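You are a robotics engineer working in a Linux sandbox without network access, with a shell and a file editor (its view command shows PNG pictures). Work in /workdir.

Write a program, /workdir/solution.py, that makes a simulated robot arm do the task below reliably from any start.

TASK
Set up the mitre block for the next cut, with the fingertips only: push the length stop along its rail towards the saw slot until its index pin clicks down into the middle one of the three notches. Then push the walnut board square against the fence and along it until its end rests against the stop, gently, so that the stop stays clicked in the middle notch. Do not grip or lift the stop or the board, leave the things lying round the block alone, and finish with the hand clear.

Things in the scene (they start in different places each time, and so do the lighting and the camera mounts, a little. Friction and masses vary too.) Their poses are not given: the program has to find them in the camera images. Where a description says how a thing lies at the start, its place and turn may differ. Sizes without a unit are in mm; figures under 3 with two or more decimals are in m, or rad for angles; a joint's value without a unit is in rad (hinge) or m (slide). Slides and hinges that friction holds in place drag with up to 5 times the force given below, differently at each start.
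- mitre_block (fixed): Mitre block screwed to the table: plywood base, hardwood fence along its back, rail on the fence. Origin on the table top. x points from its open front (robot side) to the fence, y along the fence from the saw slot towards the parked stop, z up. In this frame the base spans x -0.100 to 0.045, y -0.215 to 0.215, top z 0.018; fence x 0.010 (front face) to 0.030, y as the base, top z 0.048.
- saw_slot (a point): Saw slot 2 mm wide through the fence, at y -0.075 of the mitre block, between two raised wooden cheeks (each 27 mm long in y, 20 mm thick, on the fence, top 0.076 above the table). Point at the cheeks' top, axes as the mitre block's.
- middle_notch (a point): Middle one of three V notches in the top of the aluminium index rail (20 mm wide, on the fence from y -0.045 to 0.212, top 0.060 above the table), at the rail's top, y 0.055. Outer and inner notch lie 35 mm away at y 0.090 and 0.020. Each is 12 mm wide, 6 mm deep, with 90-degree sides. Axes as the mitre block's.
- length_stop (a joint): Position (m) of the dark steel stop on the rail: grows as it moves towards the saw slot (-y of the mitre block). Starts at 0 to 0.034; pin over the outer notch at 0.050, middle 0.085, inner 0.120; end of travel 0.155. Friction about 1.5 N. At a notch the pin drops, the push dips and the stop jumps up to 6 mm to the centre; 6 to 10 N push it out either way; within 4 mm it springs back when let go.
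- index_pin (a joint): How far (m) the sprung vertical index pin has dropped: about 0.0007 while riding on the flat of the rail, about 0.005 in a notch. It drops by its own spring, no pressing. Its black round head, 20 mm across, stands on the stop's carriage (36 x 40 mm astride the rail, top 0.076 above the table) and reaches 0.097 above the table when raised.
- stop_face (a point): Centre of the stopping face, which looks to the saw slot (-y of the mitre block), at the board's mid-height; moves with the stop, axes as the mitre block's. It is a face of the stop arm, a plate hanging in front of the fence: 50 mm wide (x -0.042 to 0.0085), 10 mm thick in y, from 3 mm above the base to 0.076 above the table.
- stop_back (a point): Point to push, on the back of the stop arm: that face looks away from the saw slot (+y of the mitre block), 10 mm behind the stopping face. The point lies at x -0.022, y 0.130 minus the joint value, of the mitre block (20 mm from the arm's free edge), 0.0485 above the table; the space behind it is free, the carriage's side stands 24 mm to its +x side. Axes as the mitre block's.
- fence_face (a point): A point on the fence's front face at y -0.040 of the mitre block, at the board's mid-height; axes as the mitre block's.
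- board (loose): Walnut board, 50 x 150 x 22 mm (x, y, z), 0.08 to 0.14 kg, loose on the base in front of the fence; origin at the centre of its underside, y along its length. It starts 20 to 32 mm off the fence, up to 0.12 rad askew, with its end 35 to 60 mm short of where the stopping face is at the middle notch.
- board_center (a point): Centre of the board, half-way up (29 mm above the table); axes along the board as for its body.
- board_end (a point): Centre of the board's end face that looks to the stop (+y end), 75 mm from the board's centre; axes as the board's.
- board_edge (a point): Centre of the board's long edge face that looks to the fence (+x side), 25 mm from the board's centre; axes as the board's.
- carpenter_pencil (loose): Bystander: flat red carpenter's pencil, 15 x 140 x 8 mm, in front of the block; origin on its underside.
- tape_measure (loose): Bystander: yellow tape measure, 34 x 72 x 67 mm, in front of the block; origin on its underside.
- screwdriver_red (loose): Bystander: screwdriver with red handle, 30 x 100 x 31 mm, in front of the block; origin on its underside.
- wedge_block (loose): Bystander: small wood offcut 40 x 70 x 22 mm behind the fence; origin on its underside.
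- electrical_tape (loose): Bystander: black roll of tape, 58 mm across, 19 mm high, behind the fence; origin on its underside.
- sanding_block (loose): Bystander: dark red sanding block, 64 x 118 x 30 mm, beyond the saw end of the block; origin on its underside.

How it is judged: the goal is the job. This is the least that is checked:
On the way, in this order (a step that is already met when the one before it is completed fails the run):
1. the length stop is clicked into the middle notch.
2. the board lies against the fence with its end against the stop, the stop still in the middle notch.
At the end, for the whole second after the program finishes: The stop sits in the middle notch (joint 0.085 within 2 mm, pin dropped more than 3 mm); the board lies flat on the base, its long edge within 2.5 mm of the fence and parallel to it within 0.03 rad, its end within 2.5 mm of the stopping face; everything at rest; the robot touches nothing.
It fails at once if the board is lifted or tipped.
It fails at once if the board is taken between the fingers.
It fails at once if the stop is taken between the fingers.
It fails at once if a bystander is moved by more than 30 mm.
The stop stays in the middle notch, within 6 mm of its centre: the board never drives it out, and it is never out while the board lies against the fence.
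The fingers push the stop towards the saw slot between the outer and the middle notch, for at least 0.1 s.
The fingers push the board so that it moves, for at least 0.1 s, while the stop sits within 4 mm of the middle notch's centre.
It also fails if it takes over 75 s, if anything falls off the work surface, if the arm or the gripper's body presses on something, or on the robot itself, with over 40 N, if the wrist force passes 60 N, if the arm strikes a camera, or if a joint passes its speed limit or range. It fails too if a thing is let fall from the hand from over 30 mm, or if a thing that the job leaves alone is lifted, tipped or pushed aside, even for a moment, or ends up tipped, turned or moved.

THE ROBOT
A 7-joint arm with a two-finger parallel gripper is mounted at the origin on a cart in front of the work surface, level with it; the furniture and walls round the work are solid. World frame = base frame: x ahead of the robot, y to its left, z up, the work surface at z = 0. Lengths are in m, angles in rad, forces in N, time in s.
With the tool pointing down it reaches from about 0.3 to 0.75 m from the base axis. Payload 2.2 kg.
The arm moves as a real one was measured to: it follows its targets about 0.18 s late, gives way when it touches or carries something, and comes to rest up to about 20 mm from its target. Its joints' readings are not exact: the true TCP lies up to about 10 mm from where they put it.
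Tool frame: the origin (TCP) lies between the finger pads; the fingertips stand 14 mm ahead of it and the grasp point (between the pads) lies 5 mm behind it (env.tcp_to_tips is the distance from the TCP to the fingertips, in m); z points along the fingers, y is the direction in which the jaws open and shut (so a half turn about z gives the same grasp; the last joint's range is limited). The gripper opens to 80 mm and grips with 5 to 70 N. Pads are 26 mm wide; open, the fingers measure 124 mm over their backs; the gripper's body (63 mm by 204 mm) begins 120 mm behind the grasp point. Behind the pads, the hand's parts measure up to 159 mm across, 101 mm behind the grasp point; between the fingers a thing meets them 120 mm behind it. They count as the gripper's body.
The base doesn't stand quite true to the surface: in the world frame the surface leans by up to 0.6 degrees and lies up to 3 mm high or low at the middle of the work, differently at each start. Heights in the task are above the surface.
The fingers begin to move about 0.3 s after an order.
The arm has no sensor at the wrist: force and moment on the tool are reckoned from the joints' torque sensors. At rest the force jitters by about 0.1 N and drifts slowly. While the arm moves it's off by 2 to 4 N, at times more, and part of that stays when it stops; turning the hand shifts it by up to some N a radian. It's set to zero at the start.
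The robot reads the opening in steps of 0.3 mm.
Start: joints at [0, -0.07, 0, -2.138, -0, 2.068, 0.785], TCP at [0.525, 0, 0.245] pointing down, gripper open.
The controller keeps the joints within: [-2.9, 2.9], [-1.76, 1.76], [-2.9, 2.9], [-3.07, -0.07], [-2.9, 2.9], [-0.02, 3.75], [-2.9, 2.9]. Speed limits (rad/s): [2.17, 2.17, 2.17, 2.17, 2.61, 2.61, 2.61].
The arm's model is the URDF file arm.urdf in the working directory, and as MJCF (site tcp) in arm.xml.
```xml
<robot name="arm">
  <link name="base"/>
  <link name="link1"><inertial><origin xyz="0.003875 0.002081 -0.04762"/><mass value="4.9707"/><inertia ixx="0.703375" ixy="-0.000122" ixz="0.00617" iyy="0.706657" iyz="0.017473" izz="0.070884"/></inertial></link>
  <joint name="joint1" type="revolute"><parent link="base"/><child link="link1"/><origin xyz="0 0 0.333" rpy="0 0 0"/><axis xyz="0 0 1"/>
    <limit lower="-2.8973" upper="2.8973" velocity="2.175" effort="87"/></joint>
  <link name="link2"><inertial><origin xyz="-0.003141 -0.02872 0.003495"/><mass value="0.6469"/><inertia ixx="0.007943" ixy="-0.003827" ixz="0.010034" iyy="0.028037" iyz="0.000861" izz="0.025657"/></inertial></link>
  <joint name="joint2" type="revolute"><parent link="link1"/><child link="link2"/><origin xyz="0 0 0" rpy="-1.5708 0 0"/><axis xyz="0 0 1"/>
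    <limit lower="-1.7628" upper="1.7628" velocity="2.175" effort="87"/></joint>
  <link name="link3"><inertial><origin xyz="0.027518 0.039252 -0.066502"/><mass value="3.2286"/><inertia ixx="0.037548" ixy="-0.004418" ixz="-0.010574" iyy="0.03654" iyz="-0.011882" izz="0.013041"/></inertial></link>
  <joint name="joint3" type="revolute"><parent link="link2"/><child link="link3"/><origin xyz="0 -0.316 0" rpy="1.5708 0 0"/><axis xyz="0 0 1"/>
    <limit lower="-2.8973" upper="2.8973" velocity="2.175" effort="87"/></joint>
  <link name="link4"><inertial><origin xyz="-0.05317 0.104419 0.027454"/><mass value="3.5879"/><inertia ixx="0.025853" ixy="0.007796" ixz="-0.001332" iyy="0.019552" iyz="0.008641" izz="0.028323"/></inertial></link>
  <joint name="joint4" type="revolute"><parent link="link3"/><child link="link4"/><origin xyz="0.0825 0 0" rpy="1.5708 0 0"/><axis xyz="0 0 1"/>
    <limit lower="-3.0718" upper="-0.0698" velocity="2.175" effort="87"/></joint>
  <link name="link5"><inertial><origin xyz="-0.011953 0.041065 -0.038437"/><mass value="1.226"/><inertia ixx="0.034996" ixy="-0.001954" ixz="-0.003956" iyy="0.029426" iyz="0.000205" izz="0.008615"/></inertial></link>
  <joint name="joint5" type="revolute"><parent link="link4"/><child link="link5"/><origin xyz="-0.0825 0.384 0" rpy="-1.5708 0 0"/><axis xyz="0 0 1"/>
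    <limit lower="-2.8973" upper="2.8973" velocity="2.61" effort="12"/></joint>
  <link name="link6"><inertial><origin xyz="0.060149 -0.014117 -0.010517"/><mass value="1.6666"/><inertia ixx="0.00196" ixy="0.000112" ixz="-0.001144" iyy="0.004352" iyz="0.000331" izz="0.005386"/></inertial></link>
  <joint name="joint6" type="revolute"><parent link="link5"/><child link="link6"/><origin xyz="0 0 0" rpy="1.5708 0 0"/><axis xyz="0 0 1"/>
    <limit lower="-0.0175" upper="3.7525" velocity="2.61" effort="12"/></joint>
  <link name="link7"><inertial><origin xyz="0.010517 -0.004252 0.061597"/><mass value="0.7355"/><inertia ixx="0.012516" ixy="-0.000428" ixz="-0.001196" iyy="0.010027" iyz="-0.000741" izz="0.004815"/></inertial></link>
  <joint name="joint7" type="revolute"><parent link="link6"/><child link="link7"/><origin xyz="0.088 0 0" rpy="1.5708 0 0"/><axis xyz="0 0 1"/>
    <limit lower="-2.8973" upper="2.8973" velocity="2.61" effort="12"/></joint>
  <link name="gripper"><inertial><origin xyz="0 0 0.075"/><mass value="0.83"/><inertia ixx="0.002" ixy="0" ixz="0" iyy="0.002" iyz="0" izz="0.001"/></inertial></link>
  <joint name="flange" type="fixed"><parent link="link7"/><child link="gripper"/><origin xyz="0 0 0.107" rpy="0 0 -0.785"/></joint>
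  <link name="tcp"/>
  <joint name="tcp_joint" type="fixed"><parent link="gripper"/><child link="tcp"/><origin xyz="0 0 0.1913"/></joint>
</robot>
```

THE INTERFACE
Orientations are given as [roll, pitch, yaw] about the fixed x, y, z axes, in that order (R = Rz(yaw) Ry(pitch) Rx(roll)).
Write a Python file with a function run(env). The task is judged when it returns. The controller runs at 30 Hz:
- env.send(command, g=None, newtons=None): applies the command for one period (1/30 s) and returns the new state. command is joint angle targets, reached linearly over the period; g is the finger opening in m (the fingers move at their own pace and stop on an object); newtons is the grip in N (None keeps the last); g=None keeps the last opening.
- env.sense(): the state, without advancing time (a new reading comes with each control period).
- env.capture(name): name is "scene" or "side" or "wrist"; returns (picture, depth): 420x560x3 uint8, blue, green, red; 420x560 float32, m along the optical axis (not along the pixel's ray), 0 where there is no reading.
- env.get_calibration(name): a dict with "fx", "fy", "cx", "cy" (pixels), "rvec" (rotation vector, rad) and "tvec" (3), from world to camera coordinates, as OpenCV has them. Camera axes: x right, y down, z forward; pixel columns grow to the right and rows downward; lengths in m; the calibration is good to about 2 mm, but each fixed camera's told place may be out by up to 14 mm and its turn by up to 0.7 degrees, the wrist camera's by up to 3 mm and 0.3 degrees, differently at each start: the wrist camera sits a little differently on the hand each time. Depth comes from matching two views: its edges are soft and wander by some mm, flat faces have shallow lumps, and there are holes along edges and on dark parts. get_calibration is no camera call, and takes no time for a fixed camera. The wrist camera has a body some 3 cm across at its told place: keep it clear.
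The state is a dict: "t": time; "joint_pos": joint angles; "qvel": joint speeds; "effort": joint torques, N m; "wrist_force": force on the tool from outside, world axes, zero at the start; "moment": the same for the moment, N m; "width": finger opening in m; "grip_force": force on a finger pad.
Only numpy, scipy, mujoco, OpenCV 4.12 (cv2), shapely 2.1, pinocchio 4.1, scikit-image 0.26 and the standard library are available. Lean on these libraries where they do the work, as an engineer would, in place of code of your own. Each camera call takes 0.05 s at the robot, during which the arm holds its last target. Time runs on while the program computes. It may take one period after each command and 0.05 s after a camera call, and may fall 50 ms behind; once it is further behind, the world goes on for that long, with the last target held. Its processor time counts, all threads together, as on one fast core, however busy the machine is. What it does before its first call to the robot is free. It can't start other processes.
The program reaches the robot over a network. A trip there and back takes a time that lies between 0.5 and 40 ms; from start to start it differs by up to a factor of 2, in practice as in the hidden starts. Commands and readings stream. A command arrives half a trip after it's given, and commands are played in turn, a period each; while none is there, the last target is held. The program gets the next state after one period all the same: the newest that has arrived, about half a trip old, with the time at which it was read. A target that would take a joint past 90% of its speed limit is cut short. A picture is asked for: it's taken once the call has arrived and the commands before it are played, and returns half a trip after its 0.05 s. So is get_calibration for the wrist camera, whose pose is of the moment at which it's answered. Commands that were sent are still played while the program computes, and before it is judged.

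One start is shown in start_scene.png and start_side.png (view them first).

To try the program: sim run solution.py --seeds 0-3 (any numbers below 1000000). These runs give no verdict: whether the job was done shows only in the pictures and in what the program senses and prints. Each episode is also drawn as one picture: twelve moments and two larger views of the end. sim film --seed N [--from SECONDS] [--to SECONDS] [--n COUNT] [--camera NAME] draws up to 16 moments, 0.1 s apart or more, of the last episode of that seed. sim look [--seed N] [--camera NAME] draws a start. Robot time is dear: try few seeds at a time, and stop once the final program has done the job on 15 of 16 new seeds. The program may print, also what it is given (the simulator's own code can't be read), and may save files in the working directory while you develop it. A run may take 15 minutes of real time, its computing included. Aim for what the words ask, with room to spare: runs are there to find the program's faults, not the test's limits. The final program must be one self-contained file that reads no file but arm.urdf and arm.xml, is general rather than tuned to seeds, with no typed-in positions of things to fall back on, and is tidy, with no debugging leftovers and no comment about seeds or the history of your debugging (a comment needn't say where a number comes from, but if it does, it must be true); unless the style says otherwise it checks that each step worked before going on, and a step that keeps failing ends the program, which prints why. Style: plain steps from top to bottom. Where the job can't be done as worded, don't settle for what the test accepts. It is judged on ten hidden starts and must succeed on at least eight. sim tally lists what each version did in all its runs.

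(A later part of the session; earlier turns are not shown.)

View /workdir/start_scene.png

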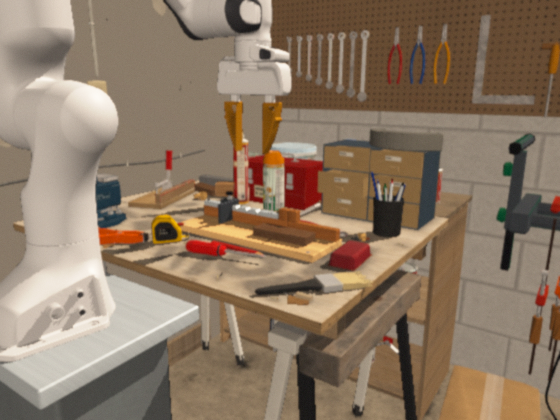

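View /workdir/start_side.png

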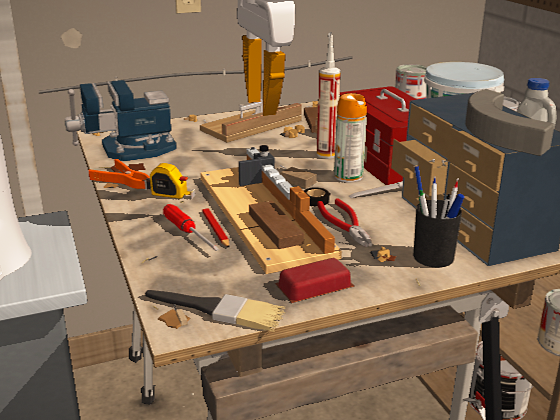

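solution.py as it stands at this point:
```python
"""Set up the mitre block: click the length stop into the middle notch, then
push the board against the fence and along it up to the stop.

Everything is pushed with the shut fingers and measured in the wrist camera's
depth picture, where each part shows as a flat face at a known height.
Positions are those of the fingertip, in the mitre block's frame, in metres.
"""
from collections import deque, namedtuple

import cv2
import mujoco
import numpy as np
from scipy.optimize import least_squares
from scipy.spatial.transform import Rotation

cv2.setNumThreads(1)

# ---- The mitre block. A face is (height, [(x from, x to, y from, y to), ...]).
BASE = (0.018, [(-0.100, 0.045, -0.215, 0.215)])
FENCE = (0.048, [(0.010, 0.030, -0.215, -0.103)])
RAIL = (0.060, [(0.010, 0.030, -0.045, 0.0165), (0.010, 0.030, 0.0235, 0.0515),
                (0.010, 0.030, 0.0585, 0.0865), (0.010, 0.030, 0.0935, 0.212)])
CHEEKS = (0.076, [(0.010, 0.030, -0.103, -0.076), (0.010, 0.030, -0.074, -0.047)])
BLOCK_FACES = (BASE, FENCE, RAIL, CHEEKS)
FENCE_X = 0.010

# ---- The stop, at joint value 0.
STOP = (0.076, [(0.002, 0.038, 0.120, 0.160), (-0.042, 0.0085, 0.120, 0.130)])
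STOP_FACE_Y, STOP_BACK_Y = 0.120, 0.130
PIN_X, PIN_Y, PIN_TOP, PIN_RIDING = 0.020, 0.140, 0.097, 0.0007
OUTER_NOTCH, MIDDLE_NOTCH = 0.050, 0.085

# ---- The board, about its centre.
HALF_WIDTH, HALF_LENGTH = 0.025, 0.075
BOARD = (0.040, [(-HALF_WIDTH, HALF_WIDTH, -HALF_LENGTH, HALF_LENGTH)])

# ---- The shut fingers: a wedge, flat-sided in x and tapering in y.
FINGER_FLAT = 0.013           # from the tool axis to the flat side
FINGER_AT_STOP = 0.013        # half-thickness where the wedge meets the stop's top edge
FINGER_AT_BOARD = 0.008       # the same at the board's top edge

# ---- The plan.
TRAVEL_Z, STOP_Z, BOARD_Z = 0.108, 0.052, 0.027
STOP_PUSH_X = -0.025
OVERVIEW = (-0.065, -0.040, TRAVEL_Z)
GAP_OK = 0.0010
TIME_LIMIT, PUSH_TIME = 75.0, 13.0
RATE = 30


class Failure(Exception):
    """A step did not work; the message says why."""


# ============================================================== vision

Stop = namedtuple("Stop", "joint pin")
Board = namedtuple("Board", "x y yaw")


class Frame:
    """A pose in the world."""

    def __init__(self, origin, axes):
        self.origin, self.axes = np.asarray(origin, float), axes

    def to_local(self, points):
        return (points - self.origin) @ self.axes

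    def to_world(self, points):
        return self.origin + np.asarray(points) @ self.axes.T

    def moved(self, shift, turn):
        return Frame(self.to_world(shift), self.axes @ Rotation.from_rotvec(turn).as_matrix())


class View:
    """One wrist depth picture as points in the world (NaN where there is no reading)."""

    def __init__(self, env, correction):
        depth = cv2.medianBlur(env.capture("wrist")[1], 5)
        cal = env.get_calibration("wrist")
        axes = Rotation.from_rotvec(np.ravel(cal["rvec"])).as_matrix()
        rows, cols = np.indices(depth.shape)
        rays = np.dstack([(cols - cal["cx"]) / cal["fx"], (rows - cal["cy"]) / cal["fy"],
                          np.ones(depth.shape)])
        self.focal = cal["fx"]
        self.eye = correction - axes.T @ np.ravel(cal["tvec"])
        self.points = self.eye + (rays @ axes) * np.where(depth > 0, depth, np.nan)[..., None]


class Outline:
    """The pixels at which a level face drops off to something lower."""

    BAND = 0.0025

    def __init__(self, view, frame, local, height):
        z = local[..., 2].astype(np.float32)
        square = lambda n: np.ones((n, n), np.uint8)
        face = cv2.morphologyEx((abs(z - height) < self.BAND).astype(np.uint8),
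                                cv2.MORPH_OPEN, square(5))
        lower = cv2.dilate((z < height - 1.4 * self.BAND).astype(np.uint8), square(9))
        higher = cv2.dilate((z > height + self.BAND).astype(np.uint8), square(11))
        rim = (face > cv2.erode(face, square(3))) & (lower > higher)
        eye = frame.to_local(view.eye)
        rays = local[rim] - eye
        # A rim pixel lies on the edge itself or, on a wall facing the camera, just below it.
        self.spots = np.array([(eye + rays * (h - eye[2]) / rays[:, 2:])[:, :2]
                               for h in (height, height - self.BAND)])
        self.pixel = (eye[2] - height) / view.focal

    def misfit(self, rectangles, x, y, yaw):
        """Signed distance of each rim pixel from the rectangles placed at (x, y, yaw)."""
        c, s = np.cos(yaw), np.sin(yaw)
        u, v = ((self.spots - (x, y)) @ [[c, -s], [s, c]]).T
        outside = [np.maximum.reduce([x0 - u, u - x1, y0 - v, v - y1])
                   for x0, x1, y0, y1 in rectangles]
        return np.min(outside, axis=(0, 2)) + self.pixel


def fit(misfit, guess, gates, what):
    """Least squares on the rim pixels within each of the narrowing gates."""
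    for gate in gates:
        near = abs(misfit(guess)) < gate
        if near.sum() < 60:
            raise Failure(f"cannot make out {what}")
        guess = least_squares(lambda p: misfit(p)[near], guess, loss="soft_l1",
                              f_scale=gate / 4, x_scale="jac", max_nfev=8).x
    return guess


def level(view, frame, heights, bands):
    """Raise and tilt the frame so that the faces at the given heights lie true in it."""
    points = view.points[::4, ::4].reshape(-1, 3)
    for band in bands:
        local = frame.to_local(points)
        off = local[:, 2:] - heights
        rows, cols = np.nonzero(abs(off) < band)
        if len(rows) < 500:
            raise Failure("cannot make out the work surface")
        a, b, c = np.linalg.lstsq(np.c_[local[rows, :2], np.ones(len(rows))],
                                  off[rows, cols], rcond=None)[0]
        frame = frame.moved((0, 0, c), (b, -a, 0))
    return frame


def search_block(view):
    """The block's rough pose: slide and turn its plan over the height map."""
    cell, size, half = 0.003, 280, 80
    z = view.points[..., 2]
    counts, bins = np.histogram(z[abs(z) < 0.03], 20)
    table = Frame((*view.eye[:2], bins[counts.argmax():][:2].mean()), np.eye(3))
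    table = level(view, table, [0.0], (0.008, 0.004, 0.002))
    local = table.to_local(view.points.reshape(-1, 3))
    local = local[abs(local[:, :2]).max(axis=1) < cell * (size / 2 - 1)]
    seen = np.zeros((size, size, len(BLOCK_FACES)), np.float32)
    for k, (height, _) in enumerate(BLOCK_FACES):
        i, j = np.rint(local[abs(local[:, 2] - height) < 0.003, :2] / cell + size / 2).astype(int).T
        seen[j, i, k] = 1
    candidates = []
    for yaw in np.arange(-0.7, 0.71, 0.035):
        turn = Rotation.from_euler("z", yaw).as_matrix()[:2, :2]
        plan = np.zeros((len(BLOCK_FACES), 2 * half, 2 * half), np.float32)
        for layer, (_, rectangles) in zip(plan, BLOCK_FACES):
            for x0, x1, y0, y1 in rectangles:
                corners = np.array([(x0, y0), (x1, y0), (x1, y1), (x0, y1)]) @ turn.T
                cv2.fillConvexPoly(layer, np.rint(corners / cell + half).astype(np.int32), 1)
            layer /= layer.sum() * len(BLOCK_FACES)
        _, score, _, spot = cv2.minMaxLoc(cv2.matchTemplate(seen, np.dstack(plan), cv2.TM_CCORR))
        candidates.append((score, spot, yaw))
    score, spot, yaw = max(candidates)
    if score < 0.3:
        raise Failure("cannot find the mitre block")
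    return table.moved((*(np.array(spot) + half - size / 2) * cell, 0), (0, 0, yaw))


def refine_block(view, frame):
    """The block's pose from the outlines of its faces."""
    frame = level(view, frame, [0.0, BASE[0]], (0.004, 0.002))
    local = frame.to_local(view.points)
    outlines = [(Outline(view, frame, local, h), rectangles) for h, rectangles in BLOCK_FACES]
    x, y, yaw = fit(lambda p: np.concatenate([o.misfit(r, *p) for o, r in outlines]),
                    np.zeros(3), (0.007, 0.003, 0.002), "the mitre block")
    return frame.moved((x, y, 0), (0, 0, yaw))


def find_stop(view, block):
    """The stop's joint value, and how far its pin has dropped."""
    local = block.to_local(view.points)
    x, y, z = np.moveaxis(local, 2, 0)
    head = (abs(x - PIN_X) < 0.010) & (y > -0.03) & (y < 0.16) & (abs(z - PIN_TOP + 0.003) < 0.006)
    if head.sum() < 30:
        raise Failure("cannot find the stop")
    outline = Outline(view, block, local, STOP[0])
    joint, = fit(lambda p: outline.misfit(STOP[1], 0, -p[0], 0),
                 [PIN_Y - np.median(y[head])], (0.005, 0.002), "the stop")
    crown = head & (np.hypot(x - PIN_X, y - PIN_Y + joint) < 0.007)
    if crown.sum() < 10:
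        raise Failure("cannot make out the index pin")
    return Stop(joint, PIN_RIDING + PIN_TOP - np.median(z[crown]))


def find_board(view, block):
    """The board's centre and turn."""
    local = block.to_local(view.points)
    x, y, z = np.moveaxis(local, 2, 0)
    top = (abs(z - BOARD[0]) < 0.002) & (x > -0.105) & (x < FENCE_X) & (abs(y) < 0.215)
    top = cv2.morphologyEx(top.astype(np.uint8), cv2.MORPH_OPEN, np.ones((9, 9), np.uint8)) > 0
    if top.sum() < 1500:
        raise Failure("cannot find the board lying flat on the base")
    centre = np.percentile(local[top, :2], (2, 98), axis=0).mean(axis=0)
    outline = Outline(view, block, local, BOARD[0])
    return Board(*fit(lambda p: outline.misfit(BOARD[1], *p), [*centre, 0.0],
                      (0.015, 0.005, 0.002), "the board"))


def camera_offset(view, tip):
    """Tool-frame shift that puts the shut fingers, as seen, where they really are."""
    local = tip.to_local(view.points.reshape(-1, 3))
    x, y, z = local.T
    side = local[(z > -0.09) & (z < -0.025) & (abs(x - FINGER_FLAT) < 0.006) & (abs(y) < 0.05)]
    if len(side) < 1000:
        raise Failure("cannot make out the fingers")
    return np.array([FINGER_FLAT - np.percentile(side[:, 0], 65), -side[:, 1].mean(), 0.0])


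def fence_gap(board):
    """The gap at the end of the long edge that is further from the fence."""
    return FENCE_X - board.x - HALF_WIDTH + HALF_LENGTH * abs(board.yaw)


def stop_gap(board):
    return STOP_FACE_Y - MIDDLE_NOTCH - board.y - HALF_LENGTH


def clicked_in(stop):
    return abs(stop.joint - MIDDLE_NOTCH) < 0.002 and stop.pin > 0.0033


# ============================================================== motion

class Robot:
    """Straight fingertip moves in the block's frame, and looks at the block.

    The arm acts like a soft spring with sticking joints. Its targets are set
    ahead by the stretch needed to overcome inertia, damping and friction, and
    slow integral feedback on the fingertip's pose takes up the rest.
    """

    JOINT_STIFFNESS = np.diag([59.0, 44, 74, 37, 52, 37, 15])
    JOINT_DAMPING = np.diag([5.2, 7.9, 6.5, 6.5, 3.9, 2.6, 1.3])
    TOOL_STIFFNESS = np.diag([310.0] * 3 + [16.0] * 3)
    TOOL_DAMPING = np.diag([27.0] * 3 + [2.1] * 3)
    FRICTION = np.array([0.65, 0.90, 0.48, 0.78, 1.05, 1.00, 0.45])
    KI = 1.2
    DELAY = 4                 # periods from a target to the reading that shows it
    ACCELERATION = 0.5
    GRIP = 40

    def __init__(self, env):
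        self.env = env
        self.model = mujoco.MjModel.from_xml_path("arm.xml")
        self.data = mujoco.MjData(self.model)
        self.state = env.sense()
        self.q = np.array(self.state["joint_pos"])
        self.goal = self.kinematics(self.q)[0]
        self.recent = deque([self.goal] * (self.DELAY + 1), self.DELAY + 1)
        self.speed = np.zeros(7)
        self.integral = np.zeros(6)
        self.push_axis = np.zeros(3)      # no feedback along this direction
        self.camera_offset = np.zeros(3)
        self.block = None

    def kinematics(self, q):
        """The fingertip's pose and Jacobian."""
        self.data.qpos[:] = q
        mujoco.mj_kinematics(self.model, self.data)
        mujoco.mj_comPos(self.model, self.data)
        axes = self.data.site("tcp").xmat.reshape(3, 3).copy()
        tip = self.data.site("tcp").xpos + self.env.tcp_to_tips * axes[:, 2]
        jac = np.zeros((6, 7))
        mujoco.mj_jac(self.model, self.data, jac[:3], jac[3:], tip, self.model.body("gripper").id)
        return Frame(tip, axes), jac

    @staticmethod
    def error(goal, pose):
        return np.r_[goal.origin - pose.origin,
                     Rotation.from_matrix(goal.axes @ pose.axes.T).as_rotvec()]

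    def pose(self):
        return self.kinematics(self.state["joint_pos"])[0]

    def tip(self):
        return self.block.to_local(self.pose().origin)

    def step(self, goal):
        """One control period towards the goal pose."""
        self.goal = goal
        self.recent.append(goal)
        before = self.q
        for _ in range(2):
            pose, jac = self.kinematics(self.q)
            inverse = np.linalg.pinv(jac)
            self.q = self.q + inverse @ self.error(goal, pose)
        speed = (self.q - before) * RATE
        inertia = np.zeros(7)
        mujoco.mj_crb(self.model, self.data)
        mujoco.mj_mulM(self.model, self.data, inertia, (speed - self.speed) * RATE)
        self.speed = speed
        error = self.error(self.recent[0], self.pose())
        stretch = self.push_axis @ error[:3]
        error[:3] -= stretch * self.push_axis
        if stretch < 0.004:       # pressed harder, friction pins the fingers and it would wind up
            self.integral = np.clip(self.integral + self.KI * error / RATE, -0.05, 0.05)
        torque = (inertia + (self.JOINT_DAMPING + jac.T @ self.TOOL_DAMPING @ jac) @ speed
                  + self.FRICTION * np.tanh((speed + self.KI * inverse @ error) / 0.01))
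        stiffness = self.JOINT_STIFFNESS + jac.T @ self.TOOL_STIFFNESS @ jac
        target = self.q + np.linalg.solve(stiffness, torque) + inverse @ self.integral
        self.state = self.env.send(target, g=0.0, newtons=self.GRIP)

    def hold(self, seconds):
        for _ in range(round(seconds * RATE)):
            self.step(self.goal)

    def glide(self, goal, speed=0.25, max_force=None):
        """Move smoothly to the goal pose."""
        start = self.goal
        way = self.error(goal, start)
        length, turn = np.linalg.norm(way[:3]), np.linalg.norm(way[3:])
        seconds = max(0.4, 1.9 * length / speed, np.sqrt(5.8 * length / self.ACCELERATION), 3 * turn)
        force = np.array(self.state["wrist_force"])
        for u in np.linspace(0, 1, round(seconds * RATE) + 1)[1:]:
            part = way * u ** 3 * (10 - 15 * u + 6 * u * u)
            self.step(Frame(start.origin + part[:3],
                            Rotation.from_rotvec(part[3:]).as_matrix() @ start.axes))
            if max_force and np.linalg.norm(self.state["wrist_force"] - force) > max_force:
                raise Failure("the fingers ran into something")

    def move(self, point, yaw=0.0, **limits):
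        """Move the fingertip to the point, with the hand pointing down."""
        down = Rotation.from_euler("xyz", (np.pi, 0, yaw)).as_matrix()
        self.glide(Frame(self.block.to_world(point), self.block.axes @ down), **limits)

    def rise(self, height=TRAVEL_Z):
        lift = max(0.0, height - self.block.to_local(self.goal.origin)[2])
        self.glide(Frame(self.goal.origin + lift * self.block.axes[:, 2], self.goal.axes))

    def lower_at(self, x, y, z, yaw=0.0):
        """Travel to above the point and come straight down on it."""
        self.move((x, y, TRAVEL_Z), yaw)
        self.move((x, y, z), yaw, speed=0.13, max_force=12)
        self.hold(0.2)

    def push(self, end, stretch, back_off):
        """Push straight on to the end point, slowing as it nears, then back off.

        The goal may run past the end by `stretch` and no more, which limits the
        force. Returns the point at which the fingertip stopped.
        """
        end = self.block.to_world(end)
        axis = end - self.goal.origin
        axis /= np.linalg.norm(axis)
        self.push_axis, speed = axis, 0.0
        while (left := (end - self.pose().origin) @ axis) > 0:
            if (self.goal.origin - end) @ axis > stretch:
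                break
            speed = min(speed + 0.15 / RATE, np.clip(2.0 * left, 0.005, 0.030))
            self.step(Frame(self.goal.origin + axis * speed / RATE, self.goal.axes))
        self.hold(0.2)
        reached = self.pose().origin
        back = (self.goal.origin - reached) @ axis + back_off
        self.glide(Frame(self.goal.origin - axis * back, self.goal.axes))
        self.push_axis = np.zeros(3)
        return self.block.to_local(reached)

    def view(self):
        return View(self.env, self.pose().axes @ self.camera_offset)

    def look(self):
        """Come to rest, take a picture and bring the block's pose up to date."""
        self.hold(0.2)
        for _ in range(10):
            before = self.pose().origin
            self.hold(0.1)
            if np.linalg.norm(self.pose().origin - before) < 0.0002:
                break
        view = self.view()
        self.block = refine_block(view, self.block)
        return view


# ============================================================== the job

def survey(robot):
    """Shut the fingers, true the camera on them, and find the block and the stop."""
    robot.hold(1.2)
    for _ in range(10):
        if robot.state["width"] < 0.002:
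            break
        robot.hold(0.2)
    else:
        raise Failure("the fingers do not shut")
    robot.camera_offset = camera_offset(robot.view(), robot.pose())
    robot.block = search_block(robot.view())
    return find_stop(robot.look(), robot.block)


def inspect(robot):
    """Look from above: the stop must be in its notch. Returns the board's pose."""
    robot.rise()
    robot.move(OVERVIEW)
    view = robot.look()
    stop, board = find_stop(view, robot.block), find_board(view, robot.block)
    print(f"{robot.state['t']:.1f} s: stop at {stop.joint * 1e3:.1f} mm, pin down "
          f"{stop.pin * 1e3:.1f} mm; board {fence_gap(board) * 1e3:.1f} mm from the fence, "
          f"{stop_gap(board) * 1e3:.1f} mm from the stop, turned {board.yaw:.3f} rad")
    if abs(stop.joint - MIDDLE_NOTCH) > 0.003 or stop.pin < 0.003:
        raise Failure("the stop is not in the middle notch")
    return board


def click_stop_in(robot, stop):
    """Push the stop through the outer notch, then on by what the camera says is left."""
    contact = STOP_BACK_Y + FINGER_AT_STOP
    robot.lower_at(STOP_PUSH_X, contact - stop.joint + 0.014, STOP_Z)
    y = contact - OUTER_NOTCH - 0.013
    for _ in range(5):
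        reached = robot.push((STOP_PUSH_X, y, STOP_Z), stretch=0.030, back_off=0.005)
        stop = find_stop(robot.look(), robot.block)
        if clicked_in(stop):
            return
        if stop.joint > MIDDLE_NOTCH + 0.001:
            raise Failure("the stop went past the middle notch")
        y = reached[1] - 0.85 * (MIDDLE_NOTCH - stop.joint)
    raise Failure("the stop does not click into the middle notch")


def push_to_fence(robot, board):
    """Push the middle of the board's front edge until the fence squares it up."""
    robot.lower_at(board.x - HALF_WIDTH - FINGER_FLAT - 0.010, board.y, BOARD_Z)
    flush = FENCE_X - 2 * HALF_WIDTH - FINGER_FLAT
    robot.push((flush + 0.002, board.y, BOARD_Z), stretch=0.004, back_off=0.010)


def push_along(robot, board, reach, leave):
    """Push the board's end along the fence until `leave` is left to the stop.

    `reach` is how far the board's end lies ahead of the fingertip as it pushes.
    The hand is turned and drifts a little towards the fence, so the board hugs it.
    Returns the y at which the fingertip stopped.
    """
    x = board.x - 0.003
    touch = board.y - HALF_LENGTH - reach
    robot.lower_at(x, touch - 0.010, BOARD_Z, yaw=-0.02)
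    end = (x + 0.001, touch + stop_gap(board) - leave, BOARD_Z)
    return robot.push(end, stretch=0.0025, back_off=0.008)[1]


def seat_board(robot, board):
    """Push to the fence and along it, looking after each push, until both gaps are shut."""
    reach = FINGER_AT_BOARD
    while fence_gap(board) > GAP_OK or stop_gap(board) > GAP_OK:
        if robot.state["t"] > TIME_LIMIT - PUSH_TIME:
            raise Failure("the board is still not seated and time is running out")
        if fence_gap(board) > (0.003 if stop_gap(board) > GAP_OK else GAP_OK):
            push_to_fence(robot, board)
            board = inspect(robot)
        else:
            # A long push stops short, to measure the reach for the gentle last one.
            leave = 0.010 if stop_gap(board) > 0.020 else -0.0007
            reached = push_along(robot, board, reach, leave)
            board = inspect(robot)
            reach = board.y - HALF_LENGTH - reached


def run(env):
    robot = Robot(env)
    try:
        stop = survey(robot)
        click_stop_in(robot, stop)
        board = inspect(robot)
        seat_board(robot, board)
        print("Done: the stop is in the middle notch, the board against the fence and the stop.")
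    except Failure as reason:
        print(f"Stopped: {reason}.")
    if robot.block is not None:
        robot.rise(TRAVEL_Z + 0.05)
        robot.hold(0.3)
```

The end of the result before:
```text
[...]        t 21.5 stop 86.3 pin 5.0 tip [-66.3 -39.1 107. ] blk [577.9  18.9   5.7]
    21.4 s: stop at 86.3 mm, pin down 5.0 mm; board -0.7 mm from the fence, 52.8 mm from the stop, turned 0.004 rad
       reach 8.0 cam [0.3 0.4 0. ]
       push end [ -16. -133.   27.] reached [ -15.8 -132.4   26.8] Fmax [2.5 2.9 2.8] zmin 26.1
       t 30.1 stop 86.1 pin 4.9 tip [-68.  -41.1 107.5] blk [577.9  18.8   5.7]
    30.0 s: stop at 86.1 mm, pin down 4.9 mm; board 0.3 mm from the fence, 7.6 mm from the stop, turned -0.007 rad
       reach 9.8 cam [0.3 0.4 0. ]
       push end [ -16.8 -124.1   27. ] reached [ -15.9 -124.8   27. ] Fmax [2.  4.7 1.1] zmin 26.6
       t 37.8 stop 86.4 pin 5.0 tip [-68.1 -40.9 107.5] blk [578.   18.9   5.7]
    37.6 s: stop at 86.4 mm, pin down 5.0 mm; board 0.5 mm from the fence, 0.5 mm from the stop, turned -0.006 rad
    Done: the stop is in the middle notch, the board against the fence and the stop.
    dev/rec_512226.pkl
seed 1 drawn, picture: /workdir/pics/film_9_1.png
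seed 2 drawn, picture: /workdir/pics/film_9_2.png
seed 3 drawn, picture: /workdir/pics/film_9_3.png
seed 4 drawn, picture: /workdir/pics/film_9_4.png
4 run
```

```bash
cd /workdir; cat > dev/vb.py <<'E'
import sys,glob,pickle,time;sys.path.insert(0,'.')
from solution import *
np.set_printoptions(precision=1,suppress=True,linewidth=200)
class E:
    tcp_to_tips=.014
    def __init__(s,c):s.c=c
    def capture(s,n):return s.c['im'],s.c['de']
    def get_calibration(s,n):return s.c['cal']
    def sense(s):return s.c['s']
def views(fn):
    L,caps=pickle.load(open(fn,'rb'));b=None
    for c in caps[2:]:
        v=View(E(c),np.zeros(3))
        if b is None:b=search_block(v)
        b=refine_block(v,b);yield c,v,b
def draw(c,v,b,faces):
    cal=c['cal'];im=cv2.resize(c['im'],None,fx=4,fy=4,interpolation=cv2.INTER_CUBIC)
    im[cv2.resize((c['de']==0).astype('u1'),None,fx=4,fy=4,interpolation=0)>0]=(255,0,255)
    K=np.array([[cal['fx']*4,0,cal['cx']*4+1.5],[0,cal['fy']*4,cal['cy']*4+1.5],[0,0,1]])
    pr=lambda P:cv2.projectPoints(b.to_world(P),np.array(cal['rvec']),np.array(cal['tvec']),K,None)[0].reshape(-1,2).round().astype('i4')
    for (h,rs),(x,y,a) in faces:
        for x0,x1,y0,y1 in rs:
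            P=np.array([(x0,y0,h),(x1,y0,h),(x1,y1,h),(x0,y1,h)])@Rotation.from_euler('z',a).as_matrix().T+(x,y,0)
            cv2.polylines(im,[pr(P)],True,(0,255,0))
        o=Outline(v,b,b.to_local(v.points),h)
        if o.spots.shape[1]:
          for p in pr(np.c_[o.spots[0],np.full(o.spots.shape[1],h)]):cv2.circle(im,tuple(map(int,p)),1,(0,0,255),-1)
    return im
if __name__=='__main__':
    out=[]
    V=list(views('dev/rec_508918.pkl'))
    for k,(y0,x0) in((4,(30,40)),(2,(100,190))):
        c,v,b=V[k];s=find_stop(v,b);F=[(f,(0,0,0)) for f in BLOCK_FACES]+[(STOP,(0,-s.joint,0))]
        if k>2:F.append((BOARD,find_board(v,b)))
        out.append(draw(c,v,b,F)[y0*4:y0*4+720,x0*4:x0*4+1480])
    cv2.imwrite('dev/a.png',np.vstack(out))
E
python dev/vb.py
```

View /workdir/dev/a.png

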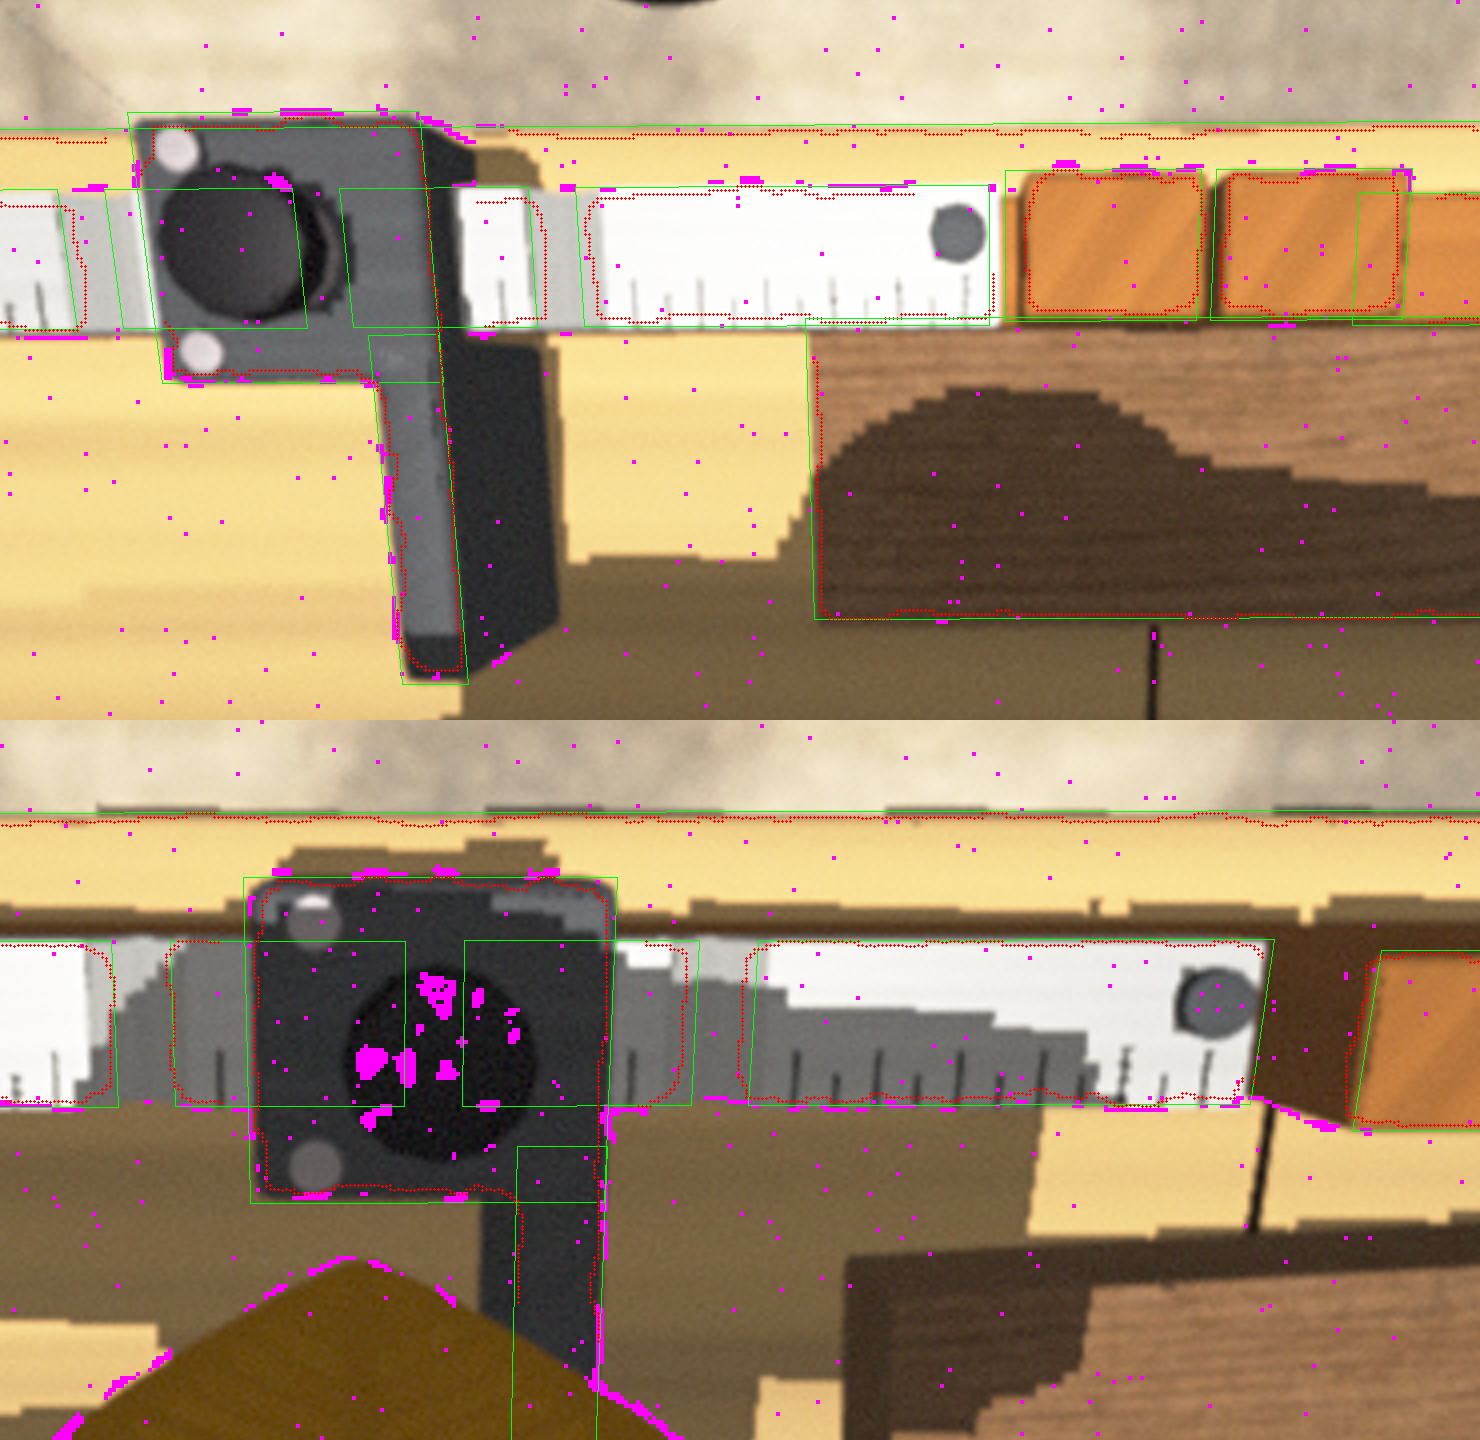

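```bash
cd /workdir; cat > dev/vc.py <<'E'
import sys;sys.path.insert(0,'dev')
from vb import *
np.set_printoptions(precision=2,suppress=True,linewidth=200)
for fn in sorted(glob.glob('dev/rec_[45]*.pkl')):
    print(fn)
    for k,(c,v,b) in enumerate(views(fn)):
        if k not in(0,2,4,5,6):continue
        loc=b.to_local(v.points);O=[(Outline(v,b,loc,h),r) for h,r in BLOCK_FACES];eye=b.to_local(v.eye)[:2]
        def mf(o,r,p,q):
            sp=o.spots;o.spots=eye+(sp-eye)*(1+p[3]);m=o.misfit(r,*q)+o.pixel*p[4];o.spots=sp;return m
        p=fit(lambda p:np.concatenate([mf(o,r,p,p[:3]) for o,r in O]),np.zeros(5),(.004,.003),'')
        s=find_stop(v,b);o=Outline(v,b,loc,.076)
        j=fit(lambda q:mf(o,STOP[1],p,(p[0],p[1]-q[0],p[2])),[s.joint],(.003,),'')
        print(' ',k,'dx,dy,yaw,scale(permil)',p[:4]*1e3,'ero %.2f'%(1+p[4]),'j %.1f -> %.1f'%(s.joint*1e3,j[0]*1e3),end=' ')
        if k>3:
            B=find_board(v,b);o=Outline(v,b,loc,.04);q=fit(lambda q:mf(o,BOARD[1],p,q+p[:3]),np.array(B),(.003,),'')
            print(np.array(B)*1e3,q*1e3,end='')
        print()
E
python dev/vc.py
```

```text
dev/rec_491231.pkl
  0 dx,dy,yaw,scale(permil) [ 0.22 -0.03 -0.08 -0.92] ero 1.97 j 27.6 -> 28.1 
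  2 dx,dy,yaw,scale(permil) [ 0.06  0.3  -0.2   1.84] ero 1.64 j 84.9 -> 85.2 
  4 dx,dy,yaw,scale(permil) [ 0.01 -0.65  2.44  3.08] ero 1.85 j 85.6 -> 85.0 [-14.38 -85.05  -2.01] [-15.12 -84.54  -4.23]
  5 dx,dy,yaw,scale(permil) [ 0.01 -0.66  1.23  2.2 ] ero 1.84 j 86.0 -> 85.2 [-14.21 -50.26   2.99] [-14.89 -49.68   1.52]
  6 dx,dy,yaw,scale(permil) [ 0.02 -0.68  1.11  2.72] ero 1.83 j 85.8 -> 85.1 [-14.31 -40.09  -0.24] [-15.   -40.18  -1.52]
dev/rec_504607.pkl
  0 dx,dy,yaw,scale(permil) [ 0.24 -0.96 -0.78  6.  ] ero 1.89 j 12.0 -> 10.8 
  2 dx,dy,yaw,scale(permil) [ 0.02  0.78 -0.74  7.34] ero 1.82 j 84.1 -> 85.0 
  4 dx,dy,yaw,scale(permil) [ 0.04 -1.03  2.9   6.23] ero 1.92 j 86.5 -> 85.2 [-13.71 -79.98  -1.64] [-14.69 -79.4   -4.92]
  5 dx,dy,yaw,scale(permil) [ 0.01 -1.12  3.2   6.66] ero 1.87 j 86.7 -> 85.2 [-14.72 -49.85 -14.12] [-15.61 -48.88 -16.14]
  6 dx,dy,yaw,scale(permil) [ 0.03 -1.01  2.31  6.06] ero 1.83 j 86.5 -> 85.3 [-15.25 -40.92 -19.17] [-16.09 -40.94 -19.98]
dev/rec_506354.pkl
  0 dx,dy,yaw,scale(permil) [ 0.29 -0.39  1.97  5.26] ero 1.95 j 20.8 -> 20.2 
  2 dx,dy,yaw,scale(permil) [ 0.04  0.49 -0.63  4.65] ero 1.75 j 84.0 -> 84.6 
  4 dx,dy,yaw,scale(permil) [-0.   -0.81  1.68  4.46] ero 1.88 j 86.3 -> 85.3 [-13.94 -95.66   6.37] [-14.76 -94.93   4.2 ]
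  5 dx,dy,yaw,scale(permil) [ 0.06 -0.84  2.2   6.46] ero 1.79 j 86.3 -> 85.1 [-14.04 -49.67   4.93] [-14.95 -49.03   3.15]
  6 dx,dy,yaw,scale(permil) [ 0.04 -1.02  2.37  6.29] ero 1.90 j 86.5 -> 85.1 [-14.19 -40.3    0.3 ] [-15.14 -40.36  -2.12]
dev/rec_508918.pkl
  0 dx,dy,yaw,scale(permil) [ 0.27 -0.14 -0.11  4.65] ero 1.92 j 3.9 -> 3.9 
  2 dx,dy,yaw,scale(permil) [-0.08  0.77 -1.44  9.38] ero 1.55 j 83.7 -> 84.6 
  4 dx,dy,yaw,scale(permil) [ 0.23 -1.34  2.09  8.76] ero 1.87 j 86.9 -> 85.2 [-13.28 -90.07  -0.74] [-14.47 -89.26  -3.1 ]
  5 dx,dy,yaw,scale(permil) [ 0.11 -1.16  1.93  8.66] ero 1.78 j 86.7 -> 85.1 [-14.56 -50.06  -7.74] [-15.58 -49.1   -9.2 ]
  6 dx,dy,yaw,scale(permil) [ 0.24 -1.28  1.05  8.17] ero 1.97 j 86.6 -> 85.0 [-14.85 -40.27 -13.14] [-16.09 -40.26 -13.65]
dev/rec_512226.pkl
  0 dx,dy,yaw,scale(permil) [-0.14 -0.84  3.12  3.42] ero 2.03 j 13.3 -> 12.6 
  2 dx,dy,yaw,scale(permil) [ 0.04  0.5  -0.95  4.97] ero 1.83 j 84.0 -> 84.6 
  4 dx,dy,yaw,scale(permil) [ 0.09 -0.96  1.96  7.18] ero 1.74 j 86.3 -> 84.9 [-14.05 -92.76   3.87] [-14.95 -92.38   2.06]
  5 dx,dy,yaw,scale(permil) [ 0.04 -0.9   2.52  6.77] ero 1.82 j 86.1 -> 84.9 [-14.83 -47.56  -6.79] [-15.73 -46.96 -10.61]
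  6 dx,dy,yaw,scale(permil) [ 0.03 -1.01  2.44  7.46] ero 1.70 j 86.4 -> 84.9 [-14.98 -40.55  -6.32] [-15.79 -40.58  -9.03]
```

```bash
cd /workdir; python - <<'E'
s=open('solution.py').read()
def rep(a,b):
    global s
    assert a in s,a
    s=s.replace(a,b)
rep('''np.nan)[..., None]

''','''np.nan)[..., None]

    def widen(self, factor, up):
        """Correct the picture's scale across the work surface."""
        rays = self.points - self.eye
        self.points += (factor - 1) * (rays - (rays @ up)[..., None] * up)

''')
rep('''    BAND = 0.0025
''','''    BAND = 0.0025             # a face takes in the heights this near its own
    INSET = 1.85              # pixels by which the soft depth edges shrink a face
''')
rep('''        self.pixel = (eye[2] - height) / view.focal

    def misfit(self, rectangles, x, y, yaw):''','''        self.centre = eye[:2]
        self.inset = self.INSET * (eye[2] - height) / view.focal

    def misfit(self, rectangles, x, y, yaw, scale=1.0):''')
rep('''        u, v = ((self.spots - (x, y)) @''','''        spots = self.centre + scale * (self.spots - self.centre)
        u, v = ((spots - (x, y)) @''')
rep("+ self.pixel","+ self.inset")
rep('''"""The block's pose from the outlines of its faces."""''','''"""The block's pose from the outlines of its faces; also corrects the view's scale."""''')
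rep('''    x, y, yaw = fit(lambda p: np.concatenate([o.misfit(r, *p) for o, r in outlines]),
                    np.zeros(3), (0.007, 0.003, 0.002), "the mitre block")
''','''    x, y, yaw, scale = fit(lambda p: np.concatenate([o.misfit(r, *p) for o, r in outlines]),
                           [0.0, 0.0, 0.0, 1.0], (0.007, 0.003, 0.002), "the mitre block")
    view.widen(scale, frame.axes[:, 2])
''')
rep('''    The hand is turned and drifts a little towards the fence, so the board hugs it.''','''    The push slants a little towards the fence, so that the board hugs it.''')
rep('''    x = board.x - 0.003
    touch = board.y - HALF_LENGTH - reach
    robot.lower_at(x, touch - 0.010, BOARD_Z, yaw=-0.02)
    end = (x + 0.001, touch + stop_gap(board) - leave, BOARD_Z)
    return robot.push(end, stretch=0.0025, back_off=0.008)[1]
''','''    touch = board.y - HALF_LENGTH - reach
    start, end = touch - 0.010, touch + stop_gap(board) - leave
    x = board.x - 0.005
    robot.lower_at(x, start, BOARD_Z)
    slant = min(0.005, 0.12 * (end - start))
    return robot.push((x + slant, end, BOARD_Z), stretch=0.0025, back_off=0.008)[1]
''')
rep('''    def move(self, point, yaw=0.0, **limits):
        """Move the fingertip to the point, with the hand pointing down."""
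        down = Rotation.from_euler("xyz", (np.pi, 0, yaw)).as_matrix()
''','''    def move(self, point, **limits):
        """Move the fingertip to the point, with the hand pointing down, square to the block."""
        down = np.diag([1.0, -1.0, -1.0])
''')
rep("def lower_at(self, x, y, z, yaw=0.0)","def lower_at(self, x, y, z)");rep("TRAVEL_Z), yaw)","TRAVEL_Z))");rep("z), yaw, speed","z), speed")
rep("GAP_OK = 0.0010","GAP_OK = 0.0012")
rep("y = contact - OUTER_NOTCH - 0.013","y = contact - OUTER_NOTCH - 0.012")
open('solution.py','w').write(s)
E
cat solution.py dev/wrap.txt > dev/try.py; sim run dev/try.py --seeds 1,3,5,6 | grep -v 'pin [0-9]'
```

```text
seed 1: ran (40.01 s, 0.78 s of it while the program computed)
  peaks (forces smoothed over 0.04 s; joint_speed as a share of its limit): {'wrist_N': 11.87, 'joint_speed': 0.23}
  printed:
       push end [-25.  81.  52.] reached [-23.8  73.4  52.5] Fmax [ 4.1 13.1  3.4] zmin 51.9
       push end [-25.  63.  52.] reached [-24.8  58.3  52.5] Fmax [3.  6.7 1.9] zmin 52.3
    13.9 s: stop at 85.0 mm, pin down 5.1 mm; board 27.8 mm from the fence, 39.2 mm from the stop, turned 0.014 rad
       push end [-51.  -79.2  27. ] reached [-53.1 -80.7  27. ] Fmax [3.  2.5 3. ] zmin 25.7
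    21.6 s: stop at 85.1 mm, pin down 5.2 mm; board -0.2 mm from the fence, 39.2 mm from the stop, turned -0.000 rad
       reach 8.0 cam [2.2 2.6 0. ]
       push end [ -15.1 -133.    27. ] reached [ -14.9 -132.4   26.8] Fmax [3.6 3.4 3. ] zmin 26.1
    29.8 s: stop at 85.1 mm, pin down 5.2 mm; board 0.3 mm from the fence, 10.1 mm from the stop, turned 0.007 rad
       reach 7.3 cam [2.2 2.6 0. ]
       push end [ -17.3 -121.6   27. ] reached [ -16.4 -121.9   27. ] Fmax [1.6 3.9 2.4] zmin 26.3
    37.5 s: stop at 85.0 mm, pin down 5.2 mm; board 0.3 mm from the fence, 0.3 mm from the stop, turned -0.002 rad
    Done: the stop is in the middle notch, the board against the fence and the stop.
    dev/rec_504607.pkl
seed 3: ran (40.29 s, 0.78 s of it while the program computed)
  peaks (forces smoothed over 0.04 s; joint_speed as a share of its limit): {'wrist_N': 10.68, 'joint_speed': 0.21}
  printed:
       push end [-25.  81.  52.] reached [-23.3  72.2  52.8] Fmax [ 4.3 12.2  3.6] zmin 52.0
       push end [-25.   61.4  52. ] reached [-24.4  58.2  51.6] Fmax [2.2 4.3 3. ] zmin 51.6
    13.7 s: stop at 85.0 mm, pin down 5.2 mm; board 30.8 mm from the fence, 47.9 mm from the stop, turned 0.056 rad
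       push end [-51.  -87.9  27. ] reached [-53.1 -89.   26.9] Fmax [4.7 2.8 2.1] zmin 25.9
    21.6 s: stop at 84.7 mm, pin down 5.2 mm; board 0.3 mm from the fence, 49.2 mm from the stop, turned -0.005 rad
       reach 8.0 cam [0.8 0.4 0. ]
       push end [ -14.9 -133.    27. ] reached [ -14.6 -132.4   26.8] Fmax [2.5 3.6 3.1] zmin 26.4
    30.1 s: stop at 85.0 mm, pin down 5.2 mm; board -0.0 mm from the fence, 10.5 mm from the stop, turned -0.002 rad
       reach 6.9 cam [0.8 0.4 0. ]
       push end [ -17.3 -121.2   27. ] reached [ -16.5 -121.7   26.8] Fmax [2.5 2.1 2.6] zmin 26.8
    37.8 s: stop at 85.0 mm, pin down 5.3 mm; board 0.4 mm from the fence, 0.4 mm from the stop, turned -0.003 rad
    Done: the stop is in the middle notch, the board against the fence and the stop.
    dev/rec_508918.pkl
seed 5: ran (39.88 s, 0.84 s of it while the program computed)
  peaks (forces smoothed over 0.04 s; joint_speed as a share of its limit): {'wrist_N': 11.23, 'joint_speed': 0.19}
  printed:
       push end [-25.  81.  52.] reached [-22.3  72.7  55. ] Fmax [ 3.2 12.2  4.3] zmin 52.3
       push end [-25.   61.5  52. ] reached [-24.3  59.1  51.7] Fmax [1.3 5.9 3.8] zmin 51.7
    13.6 s: stop at 85.1 mm, pin down 5.4 mm; board 27.3 mm from the fence, 47.5 mm from the stop, turned -0.065 rad
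       push end [-51.  -87.5  27. ] reached [-53.1 -88.5  26.8] Fmax [4.6 2.  2.7] zmin 25.7
    21.7 s: stop at 84.9 mm, pin down 5.4 mm; board 0.4 mm from the fence, 47.4 mm from the stop, turned -0.002 rad
       reach 8.0 cam [-1.3 -0.3  0. ]
       push end [ -15.3 -133.    27. ] reached [ -14.9 -132.3   26.4] Fmax [2.2 2.9 1.9] zmin 26.3
    30.1 s: stop at 85.0 mm, pin down 5.4 mm; board 0.3 mm from the fence, 9.6 mm from the stop, turned -0.006 rad
       reach 7.7 cam [-1.3 -0.3  0. ]
       push end [ -17.4 -122.    27. ] reached [ -17.8 -121.8   27.8] Fmax [2.1 2.4 2. ] zmin 27.8
    37.3 s: stop at 85.3 mm, pin down 5.4 mm; board 0.6 mm from the fence, 0.2 mm from the stop, turned -0.008 rad
    Done: the stop is in the middle notch, the board against the fence and the stop.
    dev/rec_482945.pkl
seed 6: ran (39.84 s, 0.83 s of it while the program computed)
  peaks (forces smoothed over 0.04 s; joint_speed as a share of its limit): {'wrist_N': 11.37, 'joint_speed': 0.22}
  printed:
       push end [-25.  81.  52.] reached [-22.7  71.9  52.9] Fmax [ 2.6 14.9  2. ] zmin 51.7
       push end [-25.  62.  52.] reached [-24.4  58.4  51.7] Fmax [2.4 5.2 1.5] zmin 51.2
    13.8 s: stop at 85.2 mm, pin down 4.8 mm; board 33.7 mm from the fence, 38.2 mm from the stop, turned 0.068 rad
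       push end [-51.  -78.2  27. ] reached [-53.3 -79.2  27. ] Fmax [6.2 1.6 1.8] zmin 25.8
    21.6 s: stop at 85.5 mm, pin down 4.8 mm; board 0.2 mm from the fence, 39.6 mm from the stop, turned -0.002 rad
       reach 8.0 cam [ 1.3 -0.4  0. ]
       push end [ -15.3 -133.    27. ] reached [ -14.9 -132.3   26.6] Fmax [2.2 3.4 2.3] zmin 26.2
    29.7 s: stop at 85.4 mm, pin down 4.7 mm; board 0.3 mm from the fence, 10.0 mm from the stop, turned 0.004 rad
       reach 7.3 cam [ 1.3 -0.4  0. ]
       push end [ -17.5 -121.6   27. ] reached [ -16.6 -121.9   26.6] Fmax [2.8 3.7 4.4] zmin 26.6
    37.3 s: stop at 85.2 mm, pin down 4.8 mm; board 0.5 mm from the fence, 0.0 mm from the stop, turned 0.006 rad
    Done: the stop is in the middle notch, the board against the fence and the stop.
    dev/rec_498010.pkl
seed 1 drawn, picture: /workdir/pics/film_13_1.png
seed 3 drawn, picture: /workdir/pics/film_13_3.png
seed 5 drawn, picture: /workdir/pics/film_13_5.png
seed 6 drawn, picture: /workdir/pics/film_13_6.png
4 run
```

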